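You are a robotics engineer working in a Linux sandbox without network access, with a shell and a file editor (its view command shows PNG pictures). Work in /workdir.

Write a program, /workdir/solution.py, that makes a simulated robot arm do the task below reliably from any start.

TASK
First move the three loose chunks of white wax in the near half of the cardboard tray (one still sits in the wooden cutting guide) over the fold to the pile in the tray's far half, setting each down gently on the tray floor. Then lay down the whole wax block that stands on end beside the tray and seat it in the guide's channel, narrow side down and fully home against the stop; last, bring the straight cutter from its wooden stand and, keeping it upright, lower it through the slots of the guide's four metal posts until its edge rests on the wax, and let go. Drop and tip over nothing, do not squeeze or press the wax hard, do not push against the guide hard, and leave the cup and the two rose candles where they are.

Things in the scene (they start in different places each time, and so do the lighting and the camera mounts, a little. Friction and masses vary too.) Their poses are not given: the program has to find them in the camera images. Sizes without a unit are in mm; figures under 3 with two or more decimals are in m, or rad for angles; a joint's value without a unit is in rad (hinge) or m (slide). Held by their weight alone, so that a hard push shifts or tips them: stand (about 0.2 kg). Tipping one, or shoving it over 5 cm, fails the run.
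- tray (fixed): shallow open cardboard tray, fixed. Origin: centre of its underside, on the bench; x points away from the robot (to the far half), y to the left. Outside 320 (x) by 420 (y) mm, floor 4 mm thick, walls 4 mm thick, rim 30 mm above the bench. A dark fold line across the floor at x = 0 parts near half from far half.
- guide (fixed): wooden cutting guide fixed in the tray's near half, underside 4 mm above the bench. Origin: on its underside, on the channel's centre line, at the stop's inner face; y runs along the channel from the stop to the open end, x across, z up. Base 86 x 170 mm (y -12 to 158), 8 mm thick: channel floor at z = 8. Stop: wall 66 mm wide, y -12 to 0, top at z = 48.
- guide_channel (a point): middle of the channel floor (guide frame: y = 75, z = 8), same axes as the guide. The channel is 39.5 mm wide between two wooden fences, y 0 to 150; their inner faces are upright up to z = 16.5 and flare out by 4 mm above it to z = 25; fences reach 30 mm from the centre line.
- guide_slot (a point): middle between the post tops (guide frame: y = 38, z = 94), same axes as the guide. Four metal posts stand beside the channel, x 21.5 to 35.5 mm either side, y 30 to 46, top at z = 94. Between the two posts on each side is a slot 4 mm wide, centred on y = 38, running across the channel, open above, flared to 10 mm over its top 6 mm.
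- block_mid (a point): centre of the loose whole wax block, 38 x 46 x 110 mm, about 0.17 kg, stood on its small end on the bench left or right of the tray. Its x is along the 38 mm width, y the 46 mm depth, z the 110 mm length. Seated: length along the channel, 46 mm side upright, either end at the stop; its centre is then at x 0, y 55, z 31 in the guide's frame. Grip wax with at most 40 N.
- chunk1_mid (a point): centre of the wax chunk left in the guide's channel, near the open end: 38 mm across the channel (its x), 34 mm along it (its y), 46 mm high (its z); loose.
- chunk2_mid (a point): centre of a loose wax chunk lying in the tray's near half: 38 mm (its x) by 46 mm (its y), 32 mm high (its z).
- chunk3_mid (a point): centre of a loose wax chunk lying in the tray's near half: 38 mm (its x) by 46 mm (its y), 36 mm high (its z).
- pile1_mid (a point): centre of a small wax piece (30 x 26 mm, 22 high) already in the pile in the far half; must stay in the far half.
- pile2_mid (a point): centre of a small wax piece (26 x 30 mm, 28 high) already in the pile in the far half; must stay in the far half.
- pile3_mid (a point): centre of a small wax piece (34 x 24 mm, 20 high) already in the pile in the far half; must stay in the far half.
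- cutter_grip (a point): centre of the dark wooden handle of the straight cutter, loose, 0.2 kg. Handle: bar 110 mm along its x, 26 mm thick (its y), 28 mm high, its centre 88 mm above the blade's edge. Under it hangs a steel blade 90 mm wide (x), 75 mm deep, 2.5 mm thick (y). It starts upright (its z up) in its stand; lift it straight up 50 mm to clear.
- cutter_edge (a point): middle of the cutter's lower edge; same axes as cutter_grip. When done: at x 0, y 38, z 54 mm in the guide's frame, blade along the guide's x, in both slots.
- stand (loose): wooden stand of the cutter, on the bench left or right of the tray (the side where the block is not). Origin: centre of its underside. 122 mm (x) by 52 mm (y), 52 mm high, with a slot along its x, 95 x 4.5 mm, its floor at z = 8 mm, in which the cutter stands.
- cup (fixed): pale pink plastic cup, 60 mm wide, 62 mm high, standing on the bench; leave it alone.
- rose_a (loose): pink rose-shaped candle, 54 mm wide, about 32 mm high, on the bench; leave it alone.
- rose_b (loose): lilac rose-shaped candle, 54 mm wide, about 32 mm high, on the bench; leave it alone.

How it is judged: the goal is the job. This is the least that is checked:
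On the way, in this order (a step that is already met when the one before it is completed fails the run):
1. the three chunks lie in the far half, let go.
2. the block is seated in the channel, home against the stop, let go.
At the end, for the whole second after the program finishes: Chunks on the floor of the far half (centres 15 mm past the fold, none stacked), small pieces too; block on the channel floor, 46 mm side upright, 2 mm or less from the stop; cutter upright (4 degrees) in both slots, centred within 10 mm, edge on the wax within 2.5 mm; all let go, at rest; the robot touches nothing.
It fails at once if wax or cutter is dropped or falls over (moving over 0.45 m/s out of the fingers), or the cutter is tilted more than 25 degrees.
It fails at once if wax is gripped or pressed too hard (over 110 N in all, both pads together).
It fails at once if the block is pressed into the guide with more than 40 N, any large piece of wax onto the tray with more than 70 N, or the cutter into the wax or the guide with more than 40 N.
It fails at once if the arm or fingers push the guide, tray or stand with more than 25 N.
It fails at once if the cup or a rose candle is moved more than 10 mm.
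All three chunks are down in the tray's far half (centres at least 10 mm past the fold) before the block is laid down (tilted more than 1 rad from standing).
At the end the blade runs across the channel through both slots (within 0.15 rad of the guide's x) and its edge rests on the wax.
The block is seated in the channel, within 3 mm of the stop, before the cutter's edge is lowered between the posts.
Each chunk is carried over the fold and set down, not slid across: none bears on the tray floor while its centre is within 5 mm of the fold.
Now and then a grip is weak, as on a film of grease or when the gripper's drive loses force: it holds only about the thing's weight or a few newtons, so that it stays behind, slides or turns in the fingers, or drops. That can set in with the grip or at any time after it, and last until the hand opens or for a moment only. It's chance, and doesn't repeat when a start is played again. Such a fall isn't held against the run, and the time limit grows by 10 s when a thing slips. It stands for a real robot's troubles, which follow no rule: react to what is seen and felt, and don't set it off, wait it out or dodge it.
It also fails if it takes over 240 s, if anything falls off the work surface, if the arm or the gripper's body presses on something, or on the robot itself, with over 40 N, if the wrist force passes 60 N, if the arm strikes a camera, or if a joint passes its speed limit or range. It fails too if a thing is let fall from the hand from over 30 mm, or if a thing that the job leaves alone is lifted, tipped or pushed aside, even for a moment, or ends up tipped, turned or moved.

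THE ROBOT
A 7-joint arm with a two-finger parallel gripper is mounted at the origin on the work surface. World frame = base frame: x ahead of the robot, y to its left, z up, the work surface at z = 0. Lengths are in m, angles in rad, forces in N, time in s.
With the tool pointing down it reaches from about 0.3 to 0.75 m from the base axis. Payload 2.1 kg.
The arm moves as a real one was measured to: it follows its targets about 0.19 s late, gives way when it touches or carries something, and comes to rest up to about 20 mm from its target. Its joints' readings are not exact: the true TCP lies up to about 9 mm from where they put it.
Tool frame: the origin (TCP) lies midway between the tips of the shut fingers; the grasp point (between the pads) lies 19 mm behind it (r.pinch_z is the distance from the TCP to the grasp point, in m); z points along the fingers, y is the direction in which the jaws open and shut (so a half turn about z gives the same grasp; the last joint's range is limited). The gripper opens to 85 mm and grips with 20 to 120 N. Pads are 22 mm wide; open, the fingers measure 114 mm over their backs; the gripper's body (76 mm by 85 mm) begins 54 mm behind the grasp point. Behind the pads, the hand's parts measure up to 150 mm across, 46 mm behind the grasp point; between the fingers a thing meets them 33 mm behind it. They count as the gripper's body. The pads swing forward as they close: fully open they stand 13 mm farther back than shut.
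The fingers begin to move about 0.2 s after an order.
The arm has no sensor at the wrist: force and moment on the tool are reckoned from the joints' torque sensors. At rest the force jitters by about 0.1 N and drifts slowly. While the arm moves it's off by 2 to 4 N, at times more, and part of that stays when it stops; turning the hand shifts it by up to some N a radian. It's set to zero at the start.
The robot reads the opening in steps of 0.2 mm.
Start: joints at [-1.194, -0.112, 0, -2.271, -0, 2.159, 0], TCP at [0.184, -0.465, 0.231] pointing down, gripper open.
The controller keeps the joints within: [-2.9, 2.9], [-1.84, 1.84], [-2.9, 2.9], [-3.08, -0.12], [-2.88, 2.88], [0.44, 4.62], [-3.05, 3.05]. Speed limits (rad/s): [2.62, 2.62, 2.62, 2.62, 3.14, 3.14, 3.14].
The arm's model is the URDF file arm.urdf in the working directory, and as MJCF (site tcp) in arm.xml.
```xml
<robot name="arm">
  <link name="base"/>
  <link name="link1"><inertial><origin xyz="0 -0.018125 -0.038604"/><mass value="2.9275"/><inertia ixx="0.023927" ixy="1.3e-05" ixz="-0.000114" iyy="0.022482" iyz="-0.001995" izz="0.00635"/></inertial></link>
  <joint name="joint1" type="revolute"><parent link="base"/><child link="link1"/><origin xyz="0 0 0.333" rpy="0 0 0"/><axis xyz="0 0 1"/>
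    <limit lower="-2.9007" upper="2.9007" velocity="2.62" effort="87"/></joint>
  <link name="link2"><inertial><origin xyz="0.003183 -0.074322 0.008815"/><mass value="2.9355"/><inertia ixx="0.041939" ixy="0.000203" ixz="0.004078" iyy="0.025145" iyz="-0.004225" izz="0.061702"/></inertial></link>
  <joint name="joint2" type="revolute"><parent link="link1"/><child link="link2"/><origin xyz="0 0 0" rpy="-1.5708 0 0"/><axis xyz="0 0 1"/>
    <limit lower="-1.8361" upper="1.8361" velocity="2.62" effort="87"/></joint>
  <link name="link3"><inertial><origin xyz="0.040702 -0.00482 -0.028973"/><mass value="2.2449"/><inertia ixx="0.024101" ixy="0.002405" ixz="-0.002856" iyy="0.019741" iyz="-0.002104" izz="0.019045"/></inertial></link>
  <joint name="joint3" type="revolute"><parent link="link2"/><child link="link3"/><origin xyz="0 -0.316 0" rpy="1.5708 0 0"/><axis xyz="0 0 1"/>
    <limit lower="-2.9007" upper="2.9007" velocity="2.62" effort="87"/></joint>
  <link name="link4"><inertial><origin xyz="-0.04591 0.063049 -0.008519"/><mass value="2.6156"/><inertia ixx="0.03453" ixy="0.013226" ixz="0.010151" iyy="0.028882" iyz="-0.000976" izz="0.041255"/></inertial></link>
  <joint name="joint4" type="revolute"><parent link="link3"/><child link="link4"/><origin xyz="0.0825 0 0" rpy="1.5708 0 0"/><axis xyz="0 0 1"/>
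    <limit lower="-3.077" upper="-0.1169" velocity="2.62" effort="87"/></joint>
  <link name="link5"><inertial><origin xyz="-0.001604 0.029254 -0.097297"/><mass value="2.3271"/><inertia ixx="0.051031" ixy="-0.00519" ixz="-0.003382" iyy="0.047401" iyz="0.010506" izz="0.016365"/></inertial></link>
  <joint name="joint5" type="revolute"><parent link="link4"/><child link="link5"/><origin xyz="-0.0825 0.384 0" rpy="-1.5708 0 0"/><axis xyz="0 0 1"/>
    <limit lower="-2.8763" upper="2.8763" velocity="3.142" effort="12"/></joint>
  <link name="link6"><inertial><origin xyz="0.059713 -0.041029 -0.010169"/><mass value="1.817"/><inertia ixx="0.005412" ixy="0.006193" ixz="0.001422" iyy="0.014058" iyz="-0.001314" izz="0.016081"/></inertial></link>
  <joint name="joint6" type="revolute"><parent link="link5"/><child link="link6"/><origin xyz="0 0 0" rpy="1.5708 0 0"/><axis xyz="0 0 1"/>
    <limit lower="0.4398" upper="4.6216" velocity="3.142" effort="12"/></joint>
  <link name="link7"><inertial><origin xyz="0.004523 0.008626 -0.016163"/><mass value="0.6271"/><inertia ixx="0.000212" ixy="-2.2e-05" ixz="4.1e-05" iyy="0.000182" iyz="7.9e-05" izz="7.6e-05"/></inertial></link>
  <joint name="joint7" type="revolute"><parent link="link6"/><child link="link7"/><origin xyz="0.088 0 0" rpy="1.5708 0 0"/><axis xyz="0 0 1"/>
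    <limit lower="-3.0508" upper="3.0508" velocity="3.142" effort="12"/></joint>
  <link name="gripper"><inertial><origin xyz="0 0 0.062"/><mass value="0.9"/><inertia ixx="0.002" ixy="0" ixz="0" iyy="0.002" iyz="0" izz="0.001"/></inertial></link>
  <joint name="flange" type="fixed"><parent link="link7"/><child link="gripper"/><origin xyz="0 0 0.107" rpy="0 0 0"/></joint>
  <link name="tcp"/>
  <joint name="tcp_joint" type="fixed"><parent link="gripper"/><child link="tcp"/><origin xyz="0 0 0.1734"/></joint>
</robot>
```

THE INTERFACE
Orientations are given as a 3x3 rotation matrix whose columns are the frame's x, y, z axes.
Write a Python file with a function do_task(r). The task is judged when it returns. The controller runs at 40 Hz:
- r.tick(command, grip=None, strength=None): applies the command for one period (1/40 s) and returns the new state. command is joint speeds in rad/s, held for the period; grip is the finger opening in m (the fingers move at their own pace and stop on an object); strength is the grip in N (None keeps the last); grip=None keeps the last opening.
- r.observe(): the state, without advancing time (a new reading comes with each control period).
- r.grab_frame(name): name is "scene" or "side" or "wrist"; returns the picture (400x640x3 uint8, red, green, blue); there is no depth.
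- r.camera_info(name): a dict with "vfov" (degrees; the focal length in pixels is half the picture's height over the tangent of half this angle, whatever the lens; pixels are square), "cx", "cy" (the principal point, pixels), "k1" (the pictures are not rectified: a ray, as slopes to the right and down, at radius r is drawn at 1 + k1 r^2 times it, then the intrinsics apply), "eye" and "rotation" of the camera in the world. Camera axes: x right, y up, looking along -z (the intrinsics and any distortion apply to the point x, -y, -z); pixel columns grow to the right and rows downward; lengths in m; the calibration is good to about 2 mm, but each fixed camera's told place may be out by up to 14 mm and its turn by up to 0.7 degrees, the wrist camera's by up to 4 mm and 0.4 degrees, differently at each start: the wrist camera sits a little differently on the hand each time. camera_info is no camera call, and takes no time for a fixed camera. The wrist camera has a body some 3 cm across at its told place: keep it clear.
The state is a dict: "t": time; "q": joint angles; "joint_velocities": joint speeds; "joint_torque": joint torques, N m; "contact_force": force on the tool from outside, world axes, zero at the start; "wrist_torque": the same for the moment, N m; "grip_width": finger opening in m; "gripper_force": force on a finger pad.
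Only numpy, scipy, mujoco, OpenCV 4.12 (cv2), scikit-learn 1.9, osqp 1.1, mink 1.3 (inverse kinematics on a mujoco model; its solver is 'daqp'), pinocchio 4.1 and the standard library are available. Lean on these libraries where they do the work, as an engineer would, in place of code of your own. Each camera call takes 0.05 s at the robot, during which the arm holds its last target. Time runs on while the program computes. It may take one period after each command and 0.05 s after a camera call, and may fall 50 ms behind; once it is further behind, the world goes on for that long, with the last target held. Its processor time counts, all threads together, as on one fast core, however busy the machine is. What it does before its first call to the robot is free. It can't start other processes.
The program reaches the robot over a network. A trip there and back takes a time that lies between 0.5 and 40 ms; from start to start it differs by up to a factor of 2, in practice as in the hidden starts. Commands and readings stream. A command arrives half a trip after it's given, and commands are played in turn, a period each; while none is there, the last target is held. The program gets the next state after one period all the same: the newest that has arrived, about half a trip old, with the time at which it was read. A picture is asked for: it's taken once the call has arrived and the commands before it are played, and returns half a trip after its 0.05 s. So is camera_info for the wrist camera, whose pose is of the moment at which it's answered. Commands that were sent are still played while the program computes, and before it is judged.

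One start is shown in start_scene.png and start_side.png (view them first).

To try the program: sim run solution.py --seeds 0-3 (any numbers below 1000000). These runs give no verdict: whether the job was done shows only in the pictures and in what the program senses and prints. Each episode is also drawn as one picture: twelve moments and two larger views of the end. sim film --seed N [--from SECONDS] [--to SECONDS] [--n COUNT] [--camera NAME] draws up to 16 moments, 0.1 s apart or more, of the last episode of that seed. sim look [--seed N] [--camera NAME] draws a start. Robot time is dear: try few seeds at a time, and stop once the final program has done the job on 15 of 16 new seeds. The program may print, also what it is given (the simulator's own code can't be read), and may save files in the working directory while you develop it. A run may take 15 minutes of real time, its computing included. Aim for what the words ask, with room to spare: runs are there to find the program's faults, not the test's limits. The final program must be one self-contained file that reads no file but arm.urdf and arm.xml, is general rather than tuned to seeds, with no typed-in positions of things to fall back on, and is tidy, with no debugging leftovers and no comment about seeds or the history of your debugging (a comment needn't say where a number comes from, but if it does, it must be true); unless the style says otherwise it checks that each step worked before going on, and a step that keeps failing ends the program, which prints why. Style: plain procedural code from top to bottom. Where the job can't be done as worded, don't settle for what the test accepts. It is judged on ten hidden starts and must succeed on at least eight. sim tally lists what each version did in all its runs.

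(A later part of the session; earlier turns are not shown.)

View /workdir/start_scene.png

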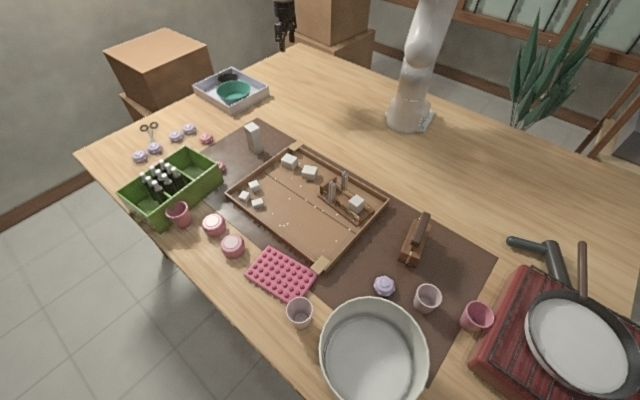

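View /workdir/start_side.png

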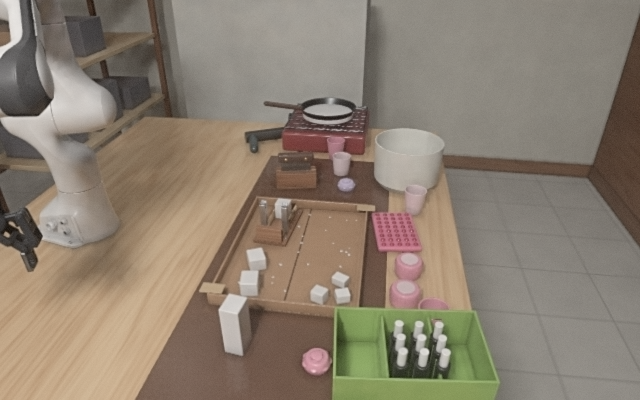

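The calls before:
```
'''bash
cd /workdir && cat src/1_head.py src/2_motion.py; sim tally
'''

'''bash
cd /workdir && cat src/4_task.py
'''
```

```text
"""Clear three wax chunks, seat the wax block in the guide and set the cutter on it.

Everything is measured with the wrist camera, by fitting box models to the edges in its pictures.
A "pose" is a 4x4 matrix. A "hand" is [x, y, z, yaw, pitch] of the TCP with the jaw axis level: yaw is
the heading of the tool's x axis, pitch leans the fingers from straight down towards that heading.
A "thing" is a pair (pose, model); a model is a tuple of boxes. Units are m, rad, N and s.
"""
from collections import deque
from functools import lru_cache
from itertools import product
from types import SimpleNamespace

import cv2
import mink
import mujoco
import numpy as np
from scipy.interpolate import CubicSpline
from scipy.ndimage import label
from scipy.optimize import least_squares
from scipy.spatial import cKDTree

# ---------------------------------------------------------------- shapes


def box(x, y, z, radius=0.0):
    """A box from its ranges in mm, as (centre, half sizes, edge radius) in m."""
    low, high = np.sort([x, y, z]).T / 1000
    return (*(low + high) / 2, *(high - low) / 2, radius / 1000)


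def wax_model(size):
    return (box(*[(-500 * s, 500 * s) for s in size], radius=2),)


SIDES = (-1, 1)
FLOOR = 0.004
BENCH = (box((0, 1000), (-800, 800), (-20, 0)),)
TRAY_WALLS = (*[box((156 * s, 160 * s), (-210, 210), (4, 30)) for s in SIDES],
              *[box((-160, 160), (206 * s, 210 * s), (4, 30)) for s in SIDES])
TRAY = (*TRAY_WALLS, box((-1.5, 1.5), (-206, 206), (3.9, 4.1)))      # with the fold line
GUIDE = (box((-43, 43), (-12, 158), (0, 8)), box((-33, 33), (-12, 0), (8, 48), 1),
         *[box((23.75 * s, 30 * s), (0, 150), (8, 25)) for s in SIDES],
         *[box((21.5 * s, 35.5 * s), y, (8, 94)) for s in SIDES for y in ((30, 36), (40, 46))])
CHANNEL_FLOOR = FLOOR + 0.008
SLOT_Y = 0.038
POST_TOP = FLOOR + 0.094
STAND = (box((-61, 61), (-26, 26), (0, 52), 1.5),)
HANDLE = (box((-55, 55), (-13, 13), (-14, 14), 9.5),)
CUTTER = (*HANDLE, box((-45, 45), (-1.25, 1.25), (-88, -14)))
CUTTER_IN_STAND = (*STAND, box((-55, 55), (-13, 13), (82, 110), 9.5))
HANDLE_IN_STAND = 0.096
HANDLE_OVER_EDGE = 0.088
HANDLE_WIDTH = 0.026
BLOCK_SIZE = (0.038, 0.046, 0.110)
BLOCK = wax_model(BLOCK_SIZE)
GUIDE_CHUNK_SIZE = (0.038, 0.034, 0.046)
LOOSE_CHUNK_SIZES = ((0.038, 0.046, 0.032), (0.038, 0.046, 0.036))

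# ---------------------------------------------------------------- the arm

DT = 1 / 40
REACH = (0.35, 0.75)
OPEN = 0.085
LEAST_PLAY = 0.012       # how much wider than a piece of wax the fingers open, at least
PINCH = 0.0187           # from the TCP back to the middle of the pads
HOVER = 0.15             # height at which the empty hand clears everything
TRIES = 5
GOOD_FIT = 0.55          # share of a model's outline that must be found in the pictures
ROUGH_FIT = 0.35         # the same for a first sighting, which a closer look has yet to confirm
WAX_GRIP = 32
CUTTER_GRIP = 60
# Fitted to logged motions of this arm: its joint and flange impedance, dry friction and torque bias.
JOINT_STIFFNESS = np.array([40, 30, 50, 25, 35, 25, 10.0])
JOINT_DAMPING = np.array([5.2, 7.1, 5.0, 5.6, 3.3, 2.0, 1.0])
FLANGE_STIFFNESS = np.repeat([400.0, 15.0], 3)
FLANGE_DAMPING = np.repeat([37.0, 2.0], 3)
FRICTION = np.array([0.77, 1.08, 0.77, 0.97, 0.73, 0.86, 0.45])
TORQUE_BIAS = np.array([0.15, 0.78, 0.08, -0.12, -0.06, 0.05, -0.04])
LAG_TICKS = 4
# True minus read joint angles, from a camera calibration of this arm; refined in every run.
JOINT_OFFSETS = np.array([0, 2.5, 7.3, -0.1, 18.5, -1.0, 0]) / 1000

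MODEL = mujoco.MjModel.from_xml_path("arm.xml")
DATA = mujoco.MjData(MODEL)
FLANGE = MODEL.body("gripper").id
IK_STATE = mink.Configuration(MODEL)
IK_TOOL = mink.FrameTask("tcp", "site", position_cost=1.0, orientation_cost=0.3)
IK_POSTURE = mink.PostureTask(MODEL, cost=np.array([0, 0, 3, 0, 1, 0, 0]) / 1000)
IK_POSTURE.set_target(np.zeros(7))

rig = SimpleNamespace()      # the robot, its controller's memory and its camera's calibration
world = SimpleNamespace()    # where things were last seen

# ---------------------------------------------------------------- geometry


def make_pose(position=(0, 0, 0), rotvec=(0, 0, 0)):
    pose = np.eye(4)
    pose[:3, :3] = cv2.Rodrigues(np.array(rotvec, float))[0]
    pose[:3, 3] = position
    return pose


def level_pose(x, y, z, yaw):
    return make_pose((x, y, z), (0, 0, yaw))


def apply(pose, points):
    return np.asarray(points) @ pose[:3, :3].T + pose[:3, 3]


def unapply(pose, points):
    return (np.asarray(points) - pose[:3, 3]) @ pose[:3, :3]


def heading(vector):
    return np.arctan2(vector[1], vector[0])


def wrap(angle):
    return (angle + np.pi) % (2 * np.pi) - np.pi


def grid(x, y, step):
    """Points (x, y, 0) that cover two ranges."""
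    xs, ys = np.meshgrid(np.arange(x[0], x[1] + step / 2, step), np.arange(y[0], y[1] + step / 2, step))
    return np.c_[xs.ravel(), ys.ravel(), np.zeros(xs.size)]


def tool_pose(hand):
    return level_pose(*hand[:4]) @ make_pose(rotvec=(np.pi, 0, 0)) @ make_pose(rotvec=(0, hand[4], 0))


def hand_of(pose):
    yaw = wrap(heading(pose[:3, 1]) + np.pi / 2)
    fingers = pose[:3, 2]
    return np.r_[pose[:3, 3], yaw, np.arctan2(fingers[:2] @ [np.cos(yaw), np.sin(yaw)], -fingers[2])]


def at_height(hand, z):
    return np.r_[hand[:2], z, hand[3:]]


def shifted(hand, shift):
    return np.r_[hand[:3] + shift, hand[3:]]


def pad_setback(opening):
    """How far the finger tips stand behind the TCP: the pads swing on links."""
    return 0.013 * (opening / OPEN) ** 2.5


def hand_model(opening):
    """Pads, finger links, body, wrist and camera as boxes in the tool frame."""
    half, tip = round(opening * 500), -round(pad_setback(opening) * 1000)
    parts = [box((-38, 38), (-43, 43), (-173, -73)), box((-45, 45), (-45, 45), (-280, -173))]
    for s in SIDES:
        parts += [box((-11, 11), (s * half, s * (half + 15)), (tip - 40, tip)),
                  box((-19, 19), (s * (half - 3), s * (half + 32)), (-70, tip - 40)),
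                  box((-19, 19), (s * half, s * (63 + 0.28 * half)), (-110, -65))]
    return (*parts, box(*[(c - 20, c + 20) for c in np.round(rig.mount[:3, 3] * 1000)]))


@lru_cache(maxsize=None)
def surface_points(model):
    points = []
    for part in np.array(model):
        step = max(0.006, part[3:6].min() / 2)
        unit = np.array(list(product(*[np.linspace(-1, 1, int(2 * h / step) + 2) for h in part[3:6]])))
        points.append(part[:3] + unit[np.abs(unit).max(1) == 1] * part[3:6])
    return np.vstack(points)


def distances(points, things):
    """For each point, the distance to the nearest of the things."""
    squares = np.full(len(points), np.inf)
    for pose, model in things:
        local = unapply(pose, points)
        for part in np.array(model):
            outside = np.maximum(np.abs(local - part[:3]) - part[3:6], 0)
            squares = np.minimum(squares, np.einsum("ij,ij->i", outside, outside))
    return np.sqrt(squares)


def hand_gap(tool, opening, things, load=None):
    """Clearance of the hand, and of a thing held in it (posed in the tool frame), from the things."""
    points = surface_points(hand_model(opening))
    if load:
        points = np.vstack([points, apply(load[0], surface_points(load[1]))])
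    points = apply(tool, points)
    return distances(points[points[:, 2] < max(0.18, points[:, 2].min() + 0.01)], things).min()


def forward(q):
    DATA.qpos[:] = q
    mujoco.mj_kinematics(MODEL, DATA)
    pose = np.eye(4)
    pose[:3, :3], pose[:3, 3] = DATA.site_xmat[0].reshape(3, 3), DATA.site_xpos[0]
    return pose


def inverse(hand, q):
    """Joint angles for the hand, found from nearby ones; None if it is out of reach."""
    goal = tool_pose(hand)
    IK_TOOL.set_target(mink.SE3.from_matrix(goal))
    IK_STATE.update(q)
    for _ in range(25):
        step = mink.solve_ik(IK_STATE, [IK_TOOL, IK_POSTURE], 1.0, "daqp", damping=1e-6, limits=[])
        size = np.abs(step).max()
        IK_STATE.integrate_inplace(step, min(1.0, 0.2 / max(size, 1e-9)))
        if size < 2e-3:
            break
    q = IK_STATE.q
    in_range = np.all((q > MODEL.jnt_range[:, 0] + 0.06) & (q < MODEL.jnt_range[:, 1] - 0.06))
    return q if in_range and np.abs(forward(q) - goal).max() < 1e-3 else None


def line_path(start, goal, q):
    """Joint angles along the straight line between two hands; None if the arm can't follow it."""
    path = [q]
    for hand in np.linspace(start, goal, int(np.linalg.norm(goal[:3] - start[:3]) / 0.025) + 3)[1:]:
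        q = inverse(hand, path[-1])
        if q is None or np.abs(q - path[-1]).max() > 0.4:
            return None
        path.append(q)
    return np.array(path)


def posture(hand):
    """Joint angles for the hand with the wrist twisted least; None if it is out of reach."""
    bearing = heading(hand)
    wrists = [(0, 2.2), (0, 3.6), (1.2, 2.4), (-1.2, 2.4)][:4 if hand[4] > 0.3 else 1]
    found = [inverse(hand, np.array([bearing, 0.2, 0, -2.2, q5, q6, bearing - hand[3] - q5])) for q5, q6 in wrists]
    return min([q for q in found if q is not None], key=lambda q: abs(q[4]) + abs(q[2]), default=None)


def swing_path(start, end):
    """A path straight in the joints, with the shoulder corrected so that the TCP's height changes evenly."""
    path = np.linspace(start, end, 21)
    for q, z in zip(path, np.linspace(forward(start)[2, 3], forward(end)[2, 3], len(path))):
        position = forward(q)[:3, 3]
        q[1] += (position[2] - z) / (position[:2] @ [np.cos(q[0]), np.sin(q[0])])
    return path


# ---------------------------------------------------------------- moving


def connect(r):
    rig.r, rig.state, rig.offsets = r, r.observe(), JOINT_OFFSETS
    info = r.camera_info("wrist")
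    camera = np.eye(4)
    camera[:3, :3], camera[:3, 3] = info["rotation"], info["eye"]
    rig.mount = np.linalg.inv(forward(rig.state["q"])) @ camera
    rig.focal = 200 / np.tan(np.radians(info["vfov"]) / 2)
    rig.centre, rig.k1 = np.array([info["cx"], info["cy"]]), info["k1"]
    rig.target, rig.integral = np.array(rig.state["q"]), np.zeros(7)
    rig.forces = deque([np.zeros(3)], maxlen=12)
    rig.opening, rig.strength, rig.held_width = OPEN, WAX_GRIP, None
    relax()


def joints():
    return rig.state["q"] + rig.offsets


def relax():
    """Make the place where the arm now is the place where it should be."""
    rig.plan = deque([joints()] * (LAG_TICKS + 1), maxlen=LAG_TICKS + 1)
    rig.hand = hand_of(forward(joints()))


def tick(q, stiff=True):
    """One period on the way through q: offsets the arm's target so that it overcomes friction and lag."""
    speed = (q - rig.plan[-1]) / DT
    acceleration = (speed - (rig.plan[-1] - rig.plan[-2]) / DT) / DT
    rig.plan.append(q)
    error = np.clip(rig.plan[0] - joints(), -0.02, 0.02) * stiff
    rig.integral = np.clip(rig.integral + 3.0 * DT * error / (1 + (np.abs(speed).max() / 0.3) ** 2), -0.02, 0.02)

    forward(q)
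    mujoco.mj_comPos(MODEL, DATA)
    mujoco.mj_makeM(MODEL, DATA)
    jacobian, inertial = np.zeros((6, 7)), np.zeros(7)
    mujoco.mj_jacBody(MODEL, DATA, jacobian[:3], jacobian[3:], FLANGE)
    mujoco.mj_mulM(MODEL, DATA, inertial, np.clip(acceleration, -5, 5))
    stiffness = np.diag(JOINT_STIFFNESS) + jacobian.T * FLANGE_STIFFNESS @ jacobian
    damping = np.diag(JOINT_DAMPING) + jacobian.T * FLANGE_DAMPING @ jacobian
    friction = 0.9 * FRICTION * np.clip(speed / 0.006 + error / 0.0015, -1, 1)
    torque = inertial + damping @ speed + friction - TORQUE_BIAS
    target = q - rig.offsets + np.linalg.solve(stiffness, torque) + rig.integral + 0.3 * error

    command = np.clip((target - rig.target) / DT, -2.0, 2.0)
    rig.target = rig.target + command * DT
    rig.state = rig.r.tick(command, grip=rig.opening, strength=rig.strength)
    rig.forces.append(np.array(rig.state["contact_force"]))


def wait(seconds, stiff=True):
    for _ in range(round(seconds / DT)):
        tick(rig.plan[-1], stiff)


def settle(tolerance=0.0006, limit=1.2):
    """Wait until the hand is at rest where it should be, or the time limit is up."""
    wait(0.15)
    for _ in range(round(limit / DT)):
        miss = np.linalg.inv(forward(rig.plan[-1])) @ forward(joints())
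        near = np.linalg.norm(miss[:3, 3]) < tolerance and np.abs(miss[:3, :3] - np.eye(3)).max() < 8 * tolerance
        if near and np.abs(rig.state["joint_velocities"]).max() < 0.008:
            return
        wait(DT)


def lost_grip():
    return rig.held_width is not None and rig.state["grip_width"] < rig.held_width - 0.008


def weak_grip():
    return rig.state["gripper_force"] < 0.6 * rig.strength


def move(goal, speed, guard=None, give=None):
    """Move the hand in a straight line; see follow()."""
    return follow(line_path(rig.hand, goal, rig.plan[-1]), goal, speed, guard, give)


def swing(goal, speed):
    """Move the hand to a goal that is far away or differently turned; see follow()."""
    end = posture(goal)
    return follow(None if end is None else swing_path(rig.plan[-1], end), goal, speed)


def follow(path, goal, speed, guard=None, give=None):
    """Run along a joint path. Returns "arrived", "touched", or "lost" if the thing in the hand is gone.

    It has touched when the force against the motion has grown by the guard. If a give is named the arm is
    left soft, so that what it meets can steer it, and it has also touched when it is held back by that much.
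    """
    if path is None:
        raise RuntimeError(f"the arm can't reach {np.round(goal, 3)}")
    shift = goal[:3] - rig.hand[:3]
    direction = shift / (np.linalg.norm(shift) + 1e-9)
    cruise = max(np.linalg.norm(shift) / speed, np.abs(np.diff(path, axis=0)).max() * (len(path) - 1) / 1.3, 0.1)
    ramp = np.hanning(2 + round((0.25 + 1.2 * speed) / DT))
    progress = np.cumsum(np.convolve(np.ones(round(cruise / DT)), ramp))
    steps = CubicSpline(np.linspace(0, 1, len(path)), path)(progress / progress[-1])
    rest = np.mean(rig.forces, axis=0)
    rig.hand = goal
    for q in steps:
        tick(q, stiff=give is None)
        if lost_grip():
            halt()
            return "lost"
        push = (rest - np.mean(list(rig.forces)[-3:], axis=0)) @ direction
        behind = (forward(rig.plan[1]) - forward(joints()))[:3, 3] @ direction
        if (guard and push > (guard if behind > 0.002 else 2 * guard)) or (give and behind > give):
            relax()
            wait(0.2, stiff=False)
            relax()
            return "touched"
    if give:
        wait(0.15, stiff=False)
        relax()
    return "arrived"


def halt():
    speed = rig.plan[-1] - rig.plan[-2]
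    for share in np.linspace(1, 0, 10):
        tick(rig.plan[-1] + share * speed)
    wait(0.2)
    relax()


def set_fingers(opening, speed=0.1):
    for step in np.linspace(rig.opening, opening, 2 + int(abs(opening - rig.opening) / speed / DT)):
        rig.opening = step
        wait(DT, stiff=False)


def grip(width, strength):
    """Close gently on a thing of the given width; True if it is then firmly between the pads."""
    rig.strength = strength
    set_fingers(width - 0.004, 0.04)
    set_fingers(0.0)
    wait(0.25, stiff=False)
    relax()
    if abs(rig.state["grip_width"] - width) < 0.005 and not weak_grip():
        rig.held_width = rig.state["grip_width"]
    return rig.held_width is not None


def release(spread):
    """If the fingers are closing on something, open them by the spread."""
    rig.held_width = None
    if rig.opening == 0:
        rig.opening = rig.state["grip_width"]
        set_fingers(min(rig.opening + spread, OPEN), 0.05)
        wait(0.35, stiff=False)
        relax()


versions 1-2: 5 runs
version 3, dev.py: 1 runs, on seeds 0; peak wrist force 5 N, highest fall 6 mm, largest shift of a thing to be left alone 0 mm
version 4, dev.py: 4 runs, on seeds 1-4; peak wrist force 8 N, highest fall 0 mm, largest shift of a thing to be left alone 0 mm
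version 5, i1.py: 1 runs, on seeds 5; peak wrist force 6 N, highest fall 0 mm, largest shift of a thing to be left alone 0 mm
version 6, i2.py: 2 runs, on seeds 0-1; peak wrist force 6 N, highest fall 0 mm, largest shift of a thing to be left alone 0 mm
version 7, dev.py: 4 runs, on seeds 6-9; peak wrist force 6 N, highest fall 0 mm, largest shift of a thing to be left alone 0 mm
version 8, solution.py: 4 runs, on seeds 100-103; peak wrist force 6 N, highest fall 0 mm, largest shift of a thing to be left alone 0 mm
version 9, dev.py: 2 runs, on seeds 101,103; peak wrist force 6 N, highest fall 0 mm, largest shift of a thing to be left alone 0 mm
version 10, solution.py: 4 runs, on seeds 200-203; peak wrist force 6 N, highest fall 0 mm, largest shift of a thing to be left alone 0 mm
version 11, sv_only.py: 10 runs, on seeds 201,300-308; peak wrist force 2 N, highest fall 0 mm, largest shift of a thing to be left alone 0 mm
version 12, solution.py: 4 runs, on seeds 400-403; peak wrist force 6 N, highest fall 0 mm, largest shift of a thing to be left alone 0 mm
version 13, sv_only.py: 1 runs, on seeds 402; peak wrist force 2 N, highest fall 0 mm, largest shift of a thing to be left alone 0 mm
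version 14, dev.py: 1 runs, on seeds 402; peak wrist force 6 N, highest fall 0 mm, largest shift of a thing to be left alone 0 mm
The program as it stands hasn't run.
```

```text
# ---------------------------------------------------------------- looking around


def say(text):
    print(f"{rig.state['t']:6.1f} s  {text}")


def look():
    settle(0.003)
    wait(0.1, stiff=False)
    return make_view(rig.r.grab_frame("wrist"), np.array(rig.state["q"]), rig.state["grip_width"])


def travel(goal):
    """Take the empty hand over everything to the goal, or to the hover height above it."""
    if rig.hand[2] < HOVER - 0.005:
        move(at_height(rig.hand, HOVER), 0.2)
    swing(at_height(goal, max(goal[2], HOVER)), 0.4)


def look_at(point, distance, yaw=0.0, pitch=0.0):
    hand = np.array([0, 0, 0, yaw, pitch], float)
    travel(shifted(hand, point - apply(tool_pose(hand) @ rig.mount, [0, 0, -distance])))
    return look()


def look_at_tray(x, y, distance, yaw=0.0, pitch=0.0):
    return look_at(apply(world.tray, [x, y, 0]), distance, yaw, pitch)


def sure(name, found, least=ROUGH_FIT):
    pose, quality = found
    if quality < least:
        raise RuntimeError(f"can't find the {name} (best fit {quality:.2f})")
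    return pose


def make_item(name, size, pose, views=()):
    """A piece of wax, with the views that show it where it now lies."""
    return SimpleNamespace(name=name, size=size, model=wax_model(size), pose=pose, views=list(views))


def obstacles(but=None):
    """Everything the hand must keep clear of, the bench first."""
    items = [(item.pose, item.model) for item in (*world.chunks, world.block, world.cutter) if item is not but]
    return [(np.eye(4), BENCH), (world.tray, TRAY_WALLS), (world.guide, GUIDE), (world.stand, STAND),
            *world.pile, *items]


def away_from(places, things, distance):
    """The places on the ground over which the centre of a piece of wax would be clear of the things."""
    return places[distances(places + [0, 0, 0.017], things) > distance]


def channel_places():
    return apply(world.guide, grid((-0.003, 0.003), (0.015, 0.15), 0.003)) + [0, 0, CHANNEL_FLOOR - FLOOR]


def survey():
    """Look over the tray and the bench beside it, calibrate the camera and find everything."""
    overview = look_at(np.array([np.mean(REACH), 0, 0]), 0.55)
    world.tray = sure("tray", find_tray([overview]))
    bench = {-1: look_at_tray(-0.07, -0.32, 0.42)}
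    right = look_at_tray(-0.04, -0.10, 0.32, yaw=-0.8, pitch=-0.15)
    far = look_at_tray(0.12, -0.03, 0.39, pitch=-0.1)
    left = look_at_tray(-0.05, 0.09, 0.33)
    bench[1] = look_at_tray(-0.07, 0.32, 0.42)
    along = look_at_tray(-0.05, 0.04, 0.36, yaw=1.5, pitch=-0.6)
    views = [overview, right, far, left, along]
    pairs, misfit = calibrate(views)
    say(f"camera calibrated on {pairs} pairs of marks, to {misfit:.2f} mm")

    world.tray = sure("tray", find_tray(views), GOOD_FIT)
    world.guide = sure("guide", find_guide(views))
    guide = [(world.guide, GUIDE)]
    pose = sure("chunk in the guide", find_wax([overview, left, right], GUIDE_CHUNK_SIZE, channel_places(), guide))
    world.chunks = [make_item("guide chunk", GUIDE_CHUNK_SIZE, pose)]
    world.guide = sure("guide", polish_guide(views[1:], [(pose, world.chunks[0].model)]), GOOD_FIT)

    places = apply(world.tray, grid((-0.14, 0), (-0.19, 0.19), 0.003)) + [0, 0, FLOOR]
    for name in ("first loose chunk", "second loose chunk"):
        places = away_from(places, [(chunk.pose, chunk.model) for chunk in world.chunks], 0.012)
        found = {size: find_wax([overview, right, left], size, places, guide) for size in LOOSE_CHUNK_SIZES}
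        size = max(found, key=lambda s: found[s][1])
        world.chunks.append(make_item(name, size, sure(name, found[size])))
    world.pile = find_pile([overview, right, far])

    blocks = {side: find_wax([bench[side]], BLOCK_SIZE, bench_places(side, 0.003), ()) for side in SIDES}
    side = max(SIDES, key=lambda s: blocks[s][1])
    world.block = make_item("block", BLOCK_SIZE, sure("block", blocks[side]), [bench[side]])
    world.block_home = world.block.pose[:3, 3].copy()
    world.stand = sure("cutter's stand", find_stand([bench[-side], overview], -side))
    world.cutter = SimpleNamespace(name="cutter", model=CUTTER, pose=world.stand @ make_pose((0, 0, HANDLE_IN_STAND)))


def confirm(item):
    """Look from where the hand is; if the wax lies about where it is believed to, refine its pose."""
    view, others, free = look(), obstacles(item)[1:], level_axes(item.pose)
    pose, quality = fit([view], item.pose, item.model, free, others, (8, 4, 2))
    if quality < GOOD_FIT:
        return False
    unmoved = np.linalg.norm(pose[:3, 3] - item.pose[:3, 3]) < 0.004
    item.views = [*item.views, view] if unmoved else [view]
    item.pose = fit(item.views, pose, item.model, free, others, (4, 2))[0]
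    return True


def find_again(item):
    """Search around the hand for a piece of wax that is not where it should be, however it lies."""
    say(f"searching for the {item.name}")
    rig.opening = OPEN
    near, others = np.r_[rig.hand[:2], 0], obstacles(item)[1:]
    views = [look_at(near + [0, shift, 0], 0.42, yaw) for shift, yaw in ((0.05, 0.8), (0, 0), (-0.05, -0.8))]
    places = near + grid((-0.18, 0.18), (-0.24, 0.24), 0.003)
    places[:, 2] = FLOOR * np.all(np.abs(unapply(world.tray, places)[:, :2]) < [0.16, 0.21], axis=1)
    places = away_from(np.vstack([places, channel_places()]), others, 0.006)
    found = find_wax(views, item.size, places, others, LYINGS)
    if found[1] < 0.75:
        found = max(found, find_tilted_wax(views, item.size, near, others), key=lambda entry: entry[1])
    item.pose, item.views = sure(item.name, found, 0.5), views


# ---------------------------------------------------------------- picking and placing


def above(hand):
    return at_height(hand, max(HOVER, hand[2] + 0.07))


def reachable(hand):
    """Can the arm come straight down to the hand from above?"""
    q = posture(above(hand))
    return q is not None and line_path(above(hand), hand, q) is not None


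def choose_grasp(item, grasps):
    """Of grasps (tool pose, width, merit), the best that has room and can be reached, and the opening for it."""
    things, rated = obstacles(item), []
    for (tool, width, merit), play in product(grasps, (0.02, LEAST_PLAY)):
        if abs(tool[2, 1]) > 0.5 or tool[2, 2] > -0.4:
            continue
        room = hand_gap(tool_pose(hand_of(tool)), width + play, things)
        if room > 0:
            rated.append((min(room, 0.006) + 0.1 * play + merit - 0.03 * abs(tool[2, 1]), tool, width, width + play))
    for _, tool, width, opening in sorted(rated, key=lambda entry: -entry[0]):
        if reachable(hand_of(tool)):
            return tool, width, opening
    raise RuntimeError(f"no room to grasp the {item.name}")


def take(hand, width, strength):
    """Come down around a thing and grip it; True if it is held."""
    move(at_height(hand, rig.hand[2]), 0.1)
    if move(hand, 0.1, guard=7) != "arrived":
        say("the fingers met something on the way down")
        return False
    settle()
    if not grip(width, strength):
        say(f"poor grip: {1000 * rig.state['grip_width']:.0f} mm, {rig.state['gripper_force']:.0f} N")
    return rig.held_width is not None


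def take_wax(item, grasps):
    """Pick a grasp, check the wax from above it and grip; returns its pose in the tool frame, or None."""
    tool, width, rig.opening = choose_grasp(item, grasps)
    held = np.linalg.inv(tool) @ item.pose
    travel(above(hand_of(tool)))
    if not confirm(item):
        return None
    item.views = []
    hand = hand_of(item.pose @ np.linalg.inv(held))
    hand[3] = rig.hand[3] + wrap(hand[3] - rig.hand[3])
    return held if take(hand, width, WAX_GRIP) else None


def lift_off(height, has_moved=lambda: False):
    """Lift the load a little; if the grip then feels weak or the load has moved in it, put it back."""
    start = rig.hand
    if move(shifted(start, [0, 0, height]), 0.06) == "lost":
        return False
    if not (has_moved() or weak_grip()):
        return True
    say("the grip does not hold: putting it back")
    move(start, 0.03, guard=7, give=0.005)
    return False


def carry(goal, load, things, room=0.02, lowest=0.0):
    """Lift the load just clear of everything on the way and bring it over the goal; True if it is still held."""
    for z in np.arange(max(rig.hand[2] + 0.025, goal[2] + 0.025, lowest), 0.3, 0.01):
        start, end = inverse(at_height(rig.hand, z), rig.plan[-1]), posture(at_height(goal, z))
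        if start is None or end is None:
            continue
        if all(hand_gap(forward(q), rig.held_width, things, load) > room for q in swing_path(start, end)[::-1]):
            return move(at_height(rig.hand, z), 0.12) == "arrived" and swing(at_height(goal, z), 0.25) == "arrived"
    raise RuntimeError(f"no clear way to {np.round(goal[:3], 3)}")


def set_down(goal, speed=0.06):
    """Lower the load towards the goal until it is felt to bear on something."""
    settle(0.001)
    outcome = move(at_height(goal, min(goal[2] + 0.006, rig.hand[2])), speed, guard=6)
    if outcome == "arrived":
        outcome = move(shifted(goal, [0, 0, -0.009]), 0.015, guard=7, give=0.005)
    return outcome


def let_go():
    """Open the fingers a little and rise clear."""
    release(LEAST_PLAY)
    move(at_height(rig.hand, max(HOVER, rig.hand[2] + 0.01)), 0.15)


def height_over(pose, model, level):
    return apply(pose, surface_points(model))[:, 2].min() - level


# ---------------------------------------------------------------- the chunks


def chunk_grasps(chunk):
    """Grasps from above across either side; deep, central ones that turn the wrist little are best."""
    grasps = []
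    axes = chunk.pose[:3, :3]
    up = np.abs(axes[2]).argmax()
    fingers = -axes[:, up] * np.sign(axes[2, up])
    for jaw, side, depth, aside in product({0, 1, 2} - {up}, SIDES, (0.024, 0.019), (0, 0.009, -0.009)):
        tool = make_pose(chunk.pose[:3, 3] + fingers * (depth + pad_setback(chunk.size[jaw]) - chunk.size[up] / 2))
        tool[:3, :3] = np.c_[np.cross(side * axes[:, jaw], fingers), side * axes[:, jaw], fingers]
        merit = 0.4 * depth - 0.2 * abs(aside) - 0.0006 * abs(hand_of(tool)[3])
        grasps.append((tool @ make_pose((aside, 0, 0)), chunk.size[jaw], merit))
    return grasps


def spot_by_pile(chunk, held):
    """The hand that sets the held chunk on free floor of the far half, as near the pile as there is room."""
    things = obstacles(chunk)
    pile = np.mean([pose[:3, 3] for pose, _ in world.pile] or [apply(world.tray, [0.08, 0, 0])], axis=0)
    places = away_from(apply(world.tray, grid((0.05, 0.11), (-0.16, 0.16), 0.01)), things[1:], 0.028)
    yaws = sorted(heading(world.tray[:3, 0]) + np.array([-1, 0, 1]) * np.pi / 2, key=lambda a: abs(a - rig.hand[3]))
    for place, yaw in product(places[np.argsort(np.linalg.norm(places - pile, axis=1))], yaws[:2]):
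        hand = np.r_[place - (tool_pose([0, 0, 0, yaw, 0]) @ held)[:3, 3], yaw, 0]
        hand[2] -= height_over(tool_pose(hand) @ held, chunk.model, FLOOR)
        if hand_gap(tool_pose(hand), rig.held_width + LEAST_PLAY, things[1:], (held, chunk.model)) > 0.012:
            return hand
    raise RuntimeError(f"no free floor for the {chunk.name} in the far half")


def in_far_half(chunk):
    x, y, _ = unapply(world.tray, chunk.pose[:3, 3])
    return 0.028 < x < 0.15 and abs(y) < 0.2 and abs(height_over(chunk.pose, chunk.model, FLOOR)) < 0.003


def move_chunk(chunk):
    """Carry a chunk over the fold and set it down, until it is seen to lie in the far half."""
    for _ in range(TRIES):
        held = take_wax(chunk, chunk_grasps(chunk))
        if held is not None:
            spot = spot_by_pile(chunk, held)
            if carry(spot, (held, chunk.model), obstacles(chunk)) and set_down(spot) != "lost":
                chunk.pose = tool_pose(at_height(rig.hand, spot[2])) @ held
            else:
                say(f"the {chunk.name} slipped out")
        let_go()
        if not confirm(chunk):
            find_again(chunk)
        if in_far_half(chunk):
            say(f"the {chunk.name} lies in the far half")
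            return
    raise RuntimeError(f"the {chunk.name} is not in the far half after {TRIES} tries")


# ---------------------------------------------------------------- the block

HALF_TURNS = [make_pose(rotvec=turn) for turn in np.pi * np.vstack([np.zeros(3), np.eye(3)])]
SEATED = make_pose((0, BLOCK_SIZE[2] / 2, 0.008 + BLOCK_SIZE[1] / 2), np.array([0, 1, 1]) * np.pi / 2 ** 0.5)


def block_grasps(block):
    """Grasps at 45 degrees over a corner, so that a quarter turn of the block leaves the hand above it."""
    flat = abs(block.pose[2, 0]) > max(abs(block.pose[2, 1]), 0.3)
    width, depth = BLOCK_SIZE[1::-1] if flat else BLOCK_SIZE[:2]
    fingers = -np.array([0, 1, 1]) / 2 ** 0.5
    tool = make_pose(np.array([0, depth / 2 - 0.005, BLOCK_SIZE[2] / 2 - 0.030]) + PINCH * fingers)
    tool[:3, :3] = np.c_[np.cross([-1, 0, 0], fingers), [-1, 0, 0], fingers]
    tools = [block.pose @ turn @ level_pose(0, 0, 0, flat * np.pi / 2) @ tool for turn in HALF_TURNS]
    return [(tool, width, -0.001 * abs(hand_of(tool)[3] - heading(world.guide[:3, 1]))) for tool in tools]


def block_in_hand(held):
    """Look at the block between the fingers: its new pose in the tool frame if it is seen to have moved, else None.

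    Depth is poorly seen in one picture, so it counts as moved only if its far end has shifted across the view.
    """
    view = look()
    tool = forward(joints())
    believed, pads = tool @ held, np.array([0, 0, -PINCH])
    free = np.kron(np.eye(2), held[:3, :3])[[0, 1, 2, 4]]
    pose, quality = fit([view], believed, BLOCK, free, reaches=(6, 3, 2))
    if quality < 0.85:
        slides = apply(tool, pads + grid((-0.015, 0.015), (-0.009, 0.021), 0.002)[:, [0, 2, 1]])
        turns = [make_pose(-tool[:3, 3]) @ tool @ make_pose(rotvec=(0, angle, 0)) @ make_pose(-pads) @ held
                 for angle in np.radians(np.arange(-30, 61, 3))]
        starts = search([view], BLOCK, turns, slides, 0.006, 10, tile=1.0)
        other = max([fit([view], start, BLOCK, free, reaches=(3, 2)) for start in starts], key=lambda f: f[1])
        if other[1] > quality + 0.15:
            pose, quality = other
    far_end = unapply(held, pads)
    far_end[2] = -np.sign(far_end[2]) * BLOCK_SIZE[2] / 2
    seen, expected = project(camera_pose(view), [apply(pose, far_end), apply(believed, far_end)])
    if quality < GOOD_FIT or abs(seen[1] - expected[1]) < 8:
        return None
    say("the block has moved in the fingers")
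    held = np.linalg.inv(tool) @ pose
    held[1, 3] = 0
    return held


def stand_block_up(held):
    """Stand the held block on end where it was first found, for a fresh grasp."""
    say("standing the block up for a fresh grasp")
    for _ in range(2):
        upward = held[:3, 2] * np.sign(-held[:3, 2] @ (held[:3, 3] + [0, 0, PINCH]))
        hand = np.array([0, 0, 0, rig.hand[3], np.arctan2(upward[0], -upward[2])])
        hand = shifted(hand, world.block_home - (tool_pose(hand) @ held)[:3, 3])
        if not carry(hand, (held, BLOCK), obstacles(world.block)):
            return
        moved = block_in_hand(held)
        if moved is None:
            break
        held = moved
    if set_down(hand, 0.05) != "lost":
        world.block.pose = tool_pose(at_height(rig.hand, hand[2])) @ held


def seating_hand(held):
    """The hand that holds the block seated, leaning over the channel's open end; None if the grasp won't do."""
    for turn in HALF_TURNS:
        tool = world.guide @ SEATED @ turn @ np.linalg.inv(held)
        hand = hand_of(tool)
        suits = abs(held[1, 0]) > 0.9 and abs(wrap(hand[3] - heading(world.guide[:3, 1]))) < 0.2 and -0.88 < hand[4] < 0
        if suits and hand_gap(tool, rig.held_width, obstacles(world.block)) > 0.001:
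            return hand
    return None


def lay_in_channel(held):
    """Lower the held block between the posts and slide it home; stands it up again if the grasp won't do."""
    short = 0.008 * world.guide[:3, 1]
    hand = seating_hand(held)
    if hand is None:
        stand_block_up(held)
        return
    if not carry(shifted(hand, short), (held, BLOCK), obstacles(world.block), lowest=0.17):
        return
    for _ in range(3):
        moved = block_in_hand(held)
        if moved is not None:
            held, hand = moved, seating_hand(moved)
            if hand is None:
                break
        over_posts = at_height(shifted(hand, short), hand[2] + POST_TOP - CHANNEL_FLOOR + 0.012)
        outcome = move(over_posts, 0.08, guard=6)
        if outcome == "arrived":
            outcome = set_down(shifted(hand, short), 0.05)
        if outcome == "lost" or lost_grip():
            return
        if rig.hand[2] < hand[2] + 0.007:
            move(at_height(shifted(hand, -2 * short), rig.hand[2]), 0.018, guard=12, give=0.009)
            world.block.pose = world.guide @ SEATED
            return
        say(f"the block stopped {1000 * (rig.hand[2] - hand[2]):.0f} mm above the channel floor")
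        if move(at_height(rig.hand, over_posts[2] + 0.04), 0.08) == "lost":
            return
    stand_block_up(held)


def block_gap():
    """How far the block lies from the stop; None if it does not lie in the channel, narrow side down."""
    pose = np.linalg.inv(world.guide) @ world.block.pose
    aside, gap, raised = pose[:3, 3] - SEATED[:3, 3]
    aligned = min(abs(pose[0, 0]), abs(pose[1, 2])) > 0.998
    return gap if aligned and max(abs(aside), abs(raised)) < 0.002 else None


def seat_block():
    """Lay the block in the channel, until it is seen to lie against the stop."""
    block = world.block
    for _ in range(TRIES):
        held = take_wax(block, block_grasps(block))
        if held is not None and lift_off(0.009, lambda: block_in_hand(held) is not None):
            lay_in_channel(held)
        let_go()
        if not confirm(block):
            find_again(block)
        if block_gap() is not None and block_gap() < 0.0015:
            say(f"the block is seated, {1000 * block_gap():.1f} mm from the stop")
            return
        say("the block is not seated")
    raise RuntimeError(f"the block is not seated after {TRIES} tries")


# ---------------------------------------------------------------- the cutter

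IN_SLOTS = 0.031         # an edge this high over the wax is past the slots' flared mouths


def cutter_hand(pose):
    """The hand that holds the handle's middle, with the wrist turned least."""
    yaw = wrap(2 * heading(pose[:3, 0])) / 2
    return np.r_[pose[:3, 3] - [0, 0, PINCH], yaw, 0]


def look_at_cutter():
    """Refine the cutter's pose from above; True if it is about where it is believed to be."""
    cutter = world.cutter
    hand = cutter_hand(cutter.pose)
    views = [look_at(cutter.pose[:3, 3], 0.25, hand[3], pitch) for pitch in (-0.45, 0)]
    pose, quality = fit(views, cutter.pose, HANDLE, level_axes(cutter.pose), reaches=(8, 4, 2))
    if quality > GOOD_FIT + 0.1:
        cutter.pose = pose
    return quality > GOOD_FIT + 0.1


def lower_into_slots(held, goal):
    """Bring the held cutter over the slots and lower it onto the wax; False if it is lost on the way."""
    hand = cutter_hand(goal)
    if not carry(hand, (held, CUTTER), obstacles(world.cutter), room=0.028):
        return False
    over_posts = rig.hand[2]
    for aside in (0, 0.002, -0.002, 0):
        aim = shifted(hand, aside * world.guide[:3, 1])
        settle(0.001)
        outcome = move(shifted(aim, [0, 0, IN_SLOTS]), 0.04, guard=5)
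        if outcome == "arrived":
            outcome = move(shifted(aim, [0, 0, -0.010]), 0.022, guard=8, give=0.008)
        if outcome == "touched" and 0.003 < rig.hand[2] - aim[2] < IN_SLOTS:
            # Either it rubs in the slots or it has slid down the fingers: a firmer push gets it to the wax.
            outcome = move(shifted(aim, [0, 0, -0.010]), 0.022, guard=12, give=0.015)
        if outcome == "lost":
            return False
        early = rig.hand[2] - aim[2]
        if early < IN_SLOTS:
            return True
        say(f"the cutter stopped {1000 * early:.0f} mm above the wax")
        move(at_height(rig.hand, max(over_posts, rig.hand[2] + 0.015)), 0.05)
    raise RuntimeError("the cutter does not go into the slots")


def set_cutter():
    """Take the cutter from its stand to the wax, until it is seen to stand in the slots."""
    cutter = world.cutter
    goal = world.guide @ make_pose((0, SLOT_Y, 0.008 + BLOCK_SIZE[1] + HANDLE_OVER_EDGE))
    rig.opening = OPEN
    if not look_at_cutter():
        raise RuntimeError("can't see the cutter in its stand")
    for _ in range(TRIES):
        hand = cutter_hand(cutter.pose)
        rig.opening = HANDLE_WIDTH + 0.026
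        move(at_height(hand, cutter.pose[2, 3] + 0.04), 0.2)
        held = np.linalg.inv(tool_pose(hand)) @ cutter.pose
        if take(hand, HANDLE_WIDTH, CUTTER_GRIP) and lift_off(0.02):
            if lower_into_slots(held, goal):
                cutter.pose = goal
            else:
                say("the cutter slipped out")
        release(0.026)
        move(at_height(rig.hand, max(rig.hand[2], goal[2, 3]) + 0.05), 0.12)
        rig.opening = OPEN
        if not look_at_cutter():
            cutter.pose = goal
            if not look_at_cutter():
                raise RuntimeError("the cutter stands neither in its stand nor in the guide")
        off_centre, lean, _ = np.abs(unapply(goal, cutter.pose[:3, 3]))
        if off_centre < 0.007 and lean < 0.006:
            say(f"the cutter rests on the wax, {1000 * off_centre:.1f} mm off centre")
            return
    raise RuntimeError(f"the cutter is not in the guide after {TRIES} tries")


def do_task(r):
    connect(r)
    try:
        survey()
        for chunk in world.chunks:
            move_chunk(chunk)
        seat_block()
        set_cutter()
        say("done")
    except RuntimeError as trouble:
        say(f"giving up: {trouble}")
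    wait(0.3, stiff=False)
```

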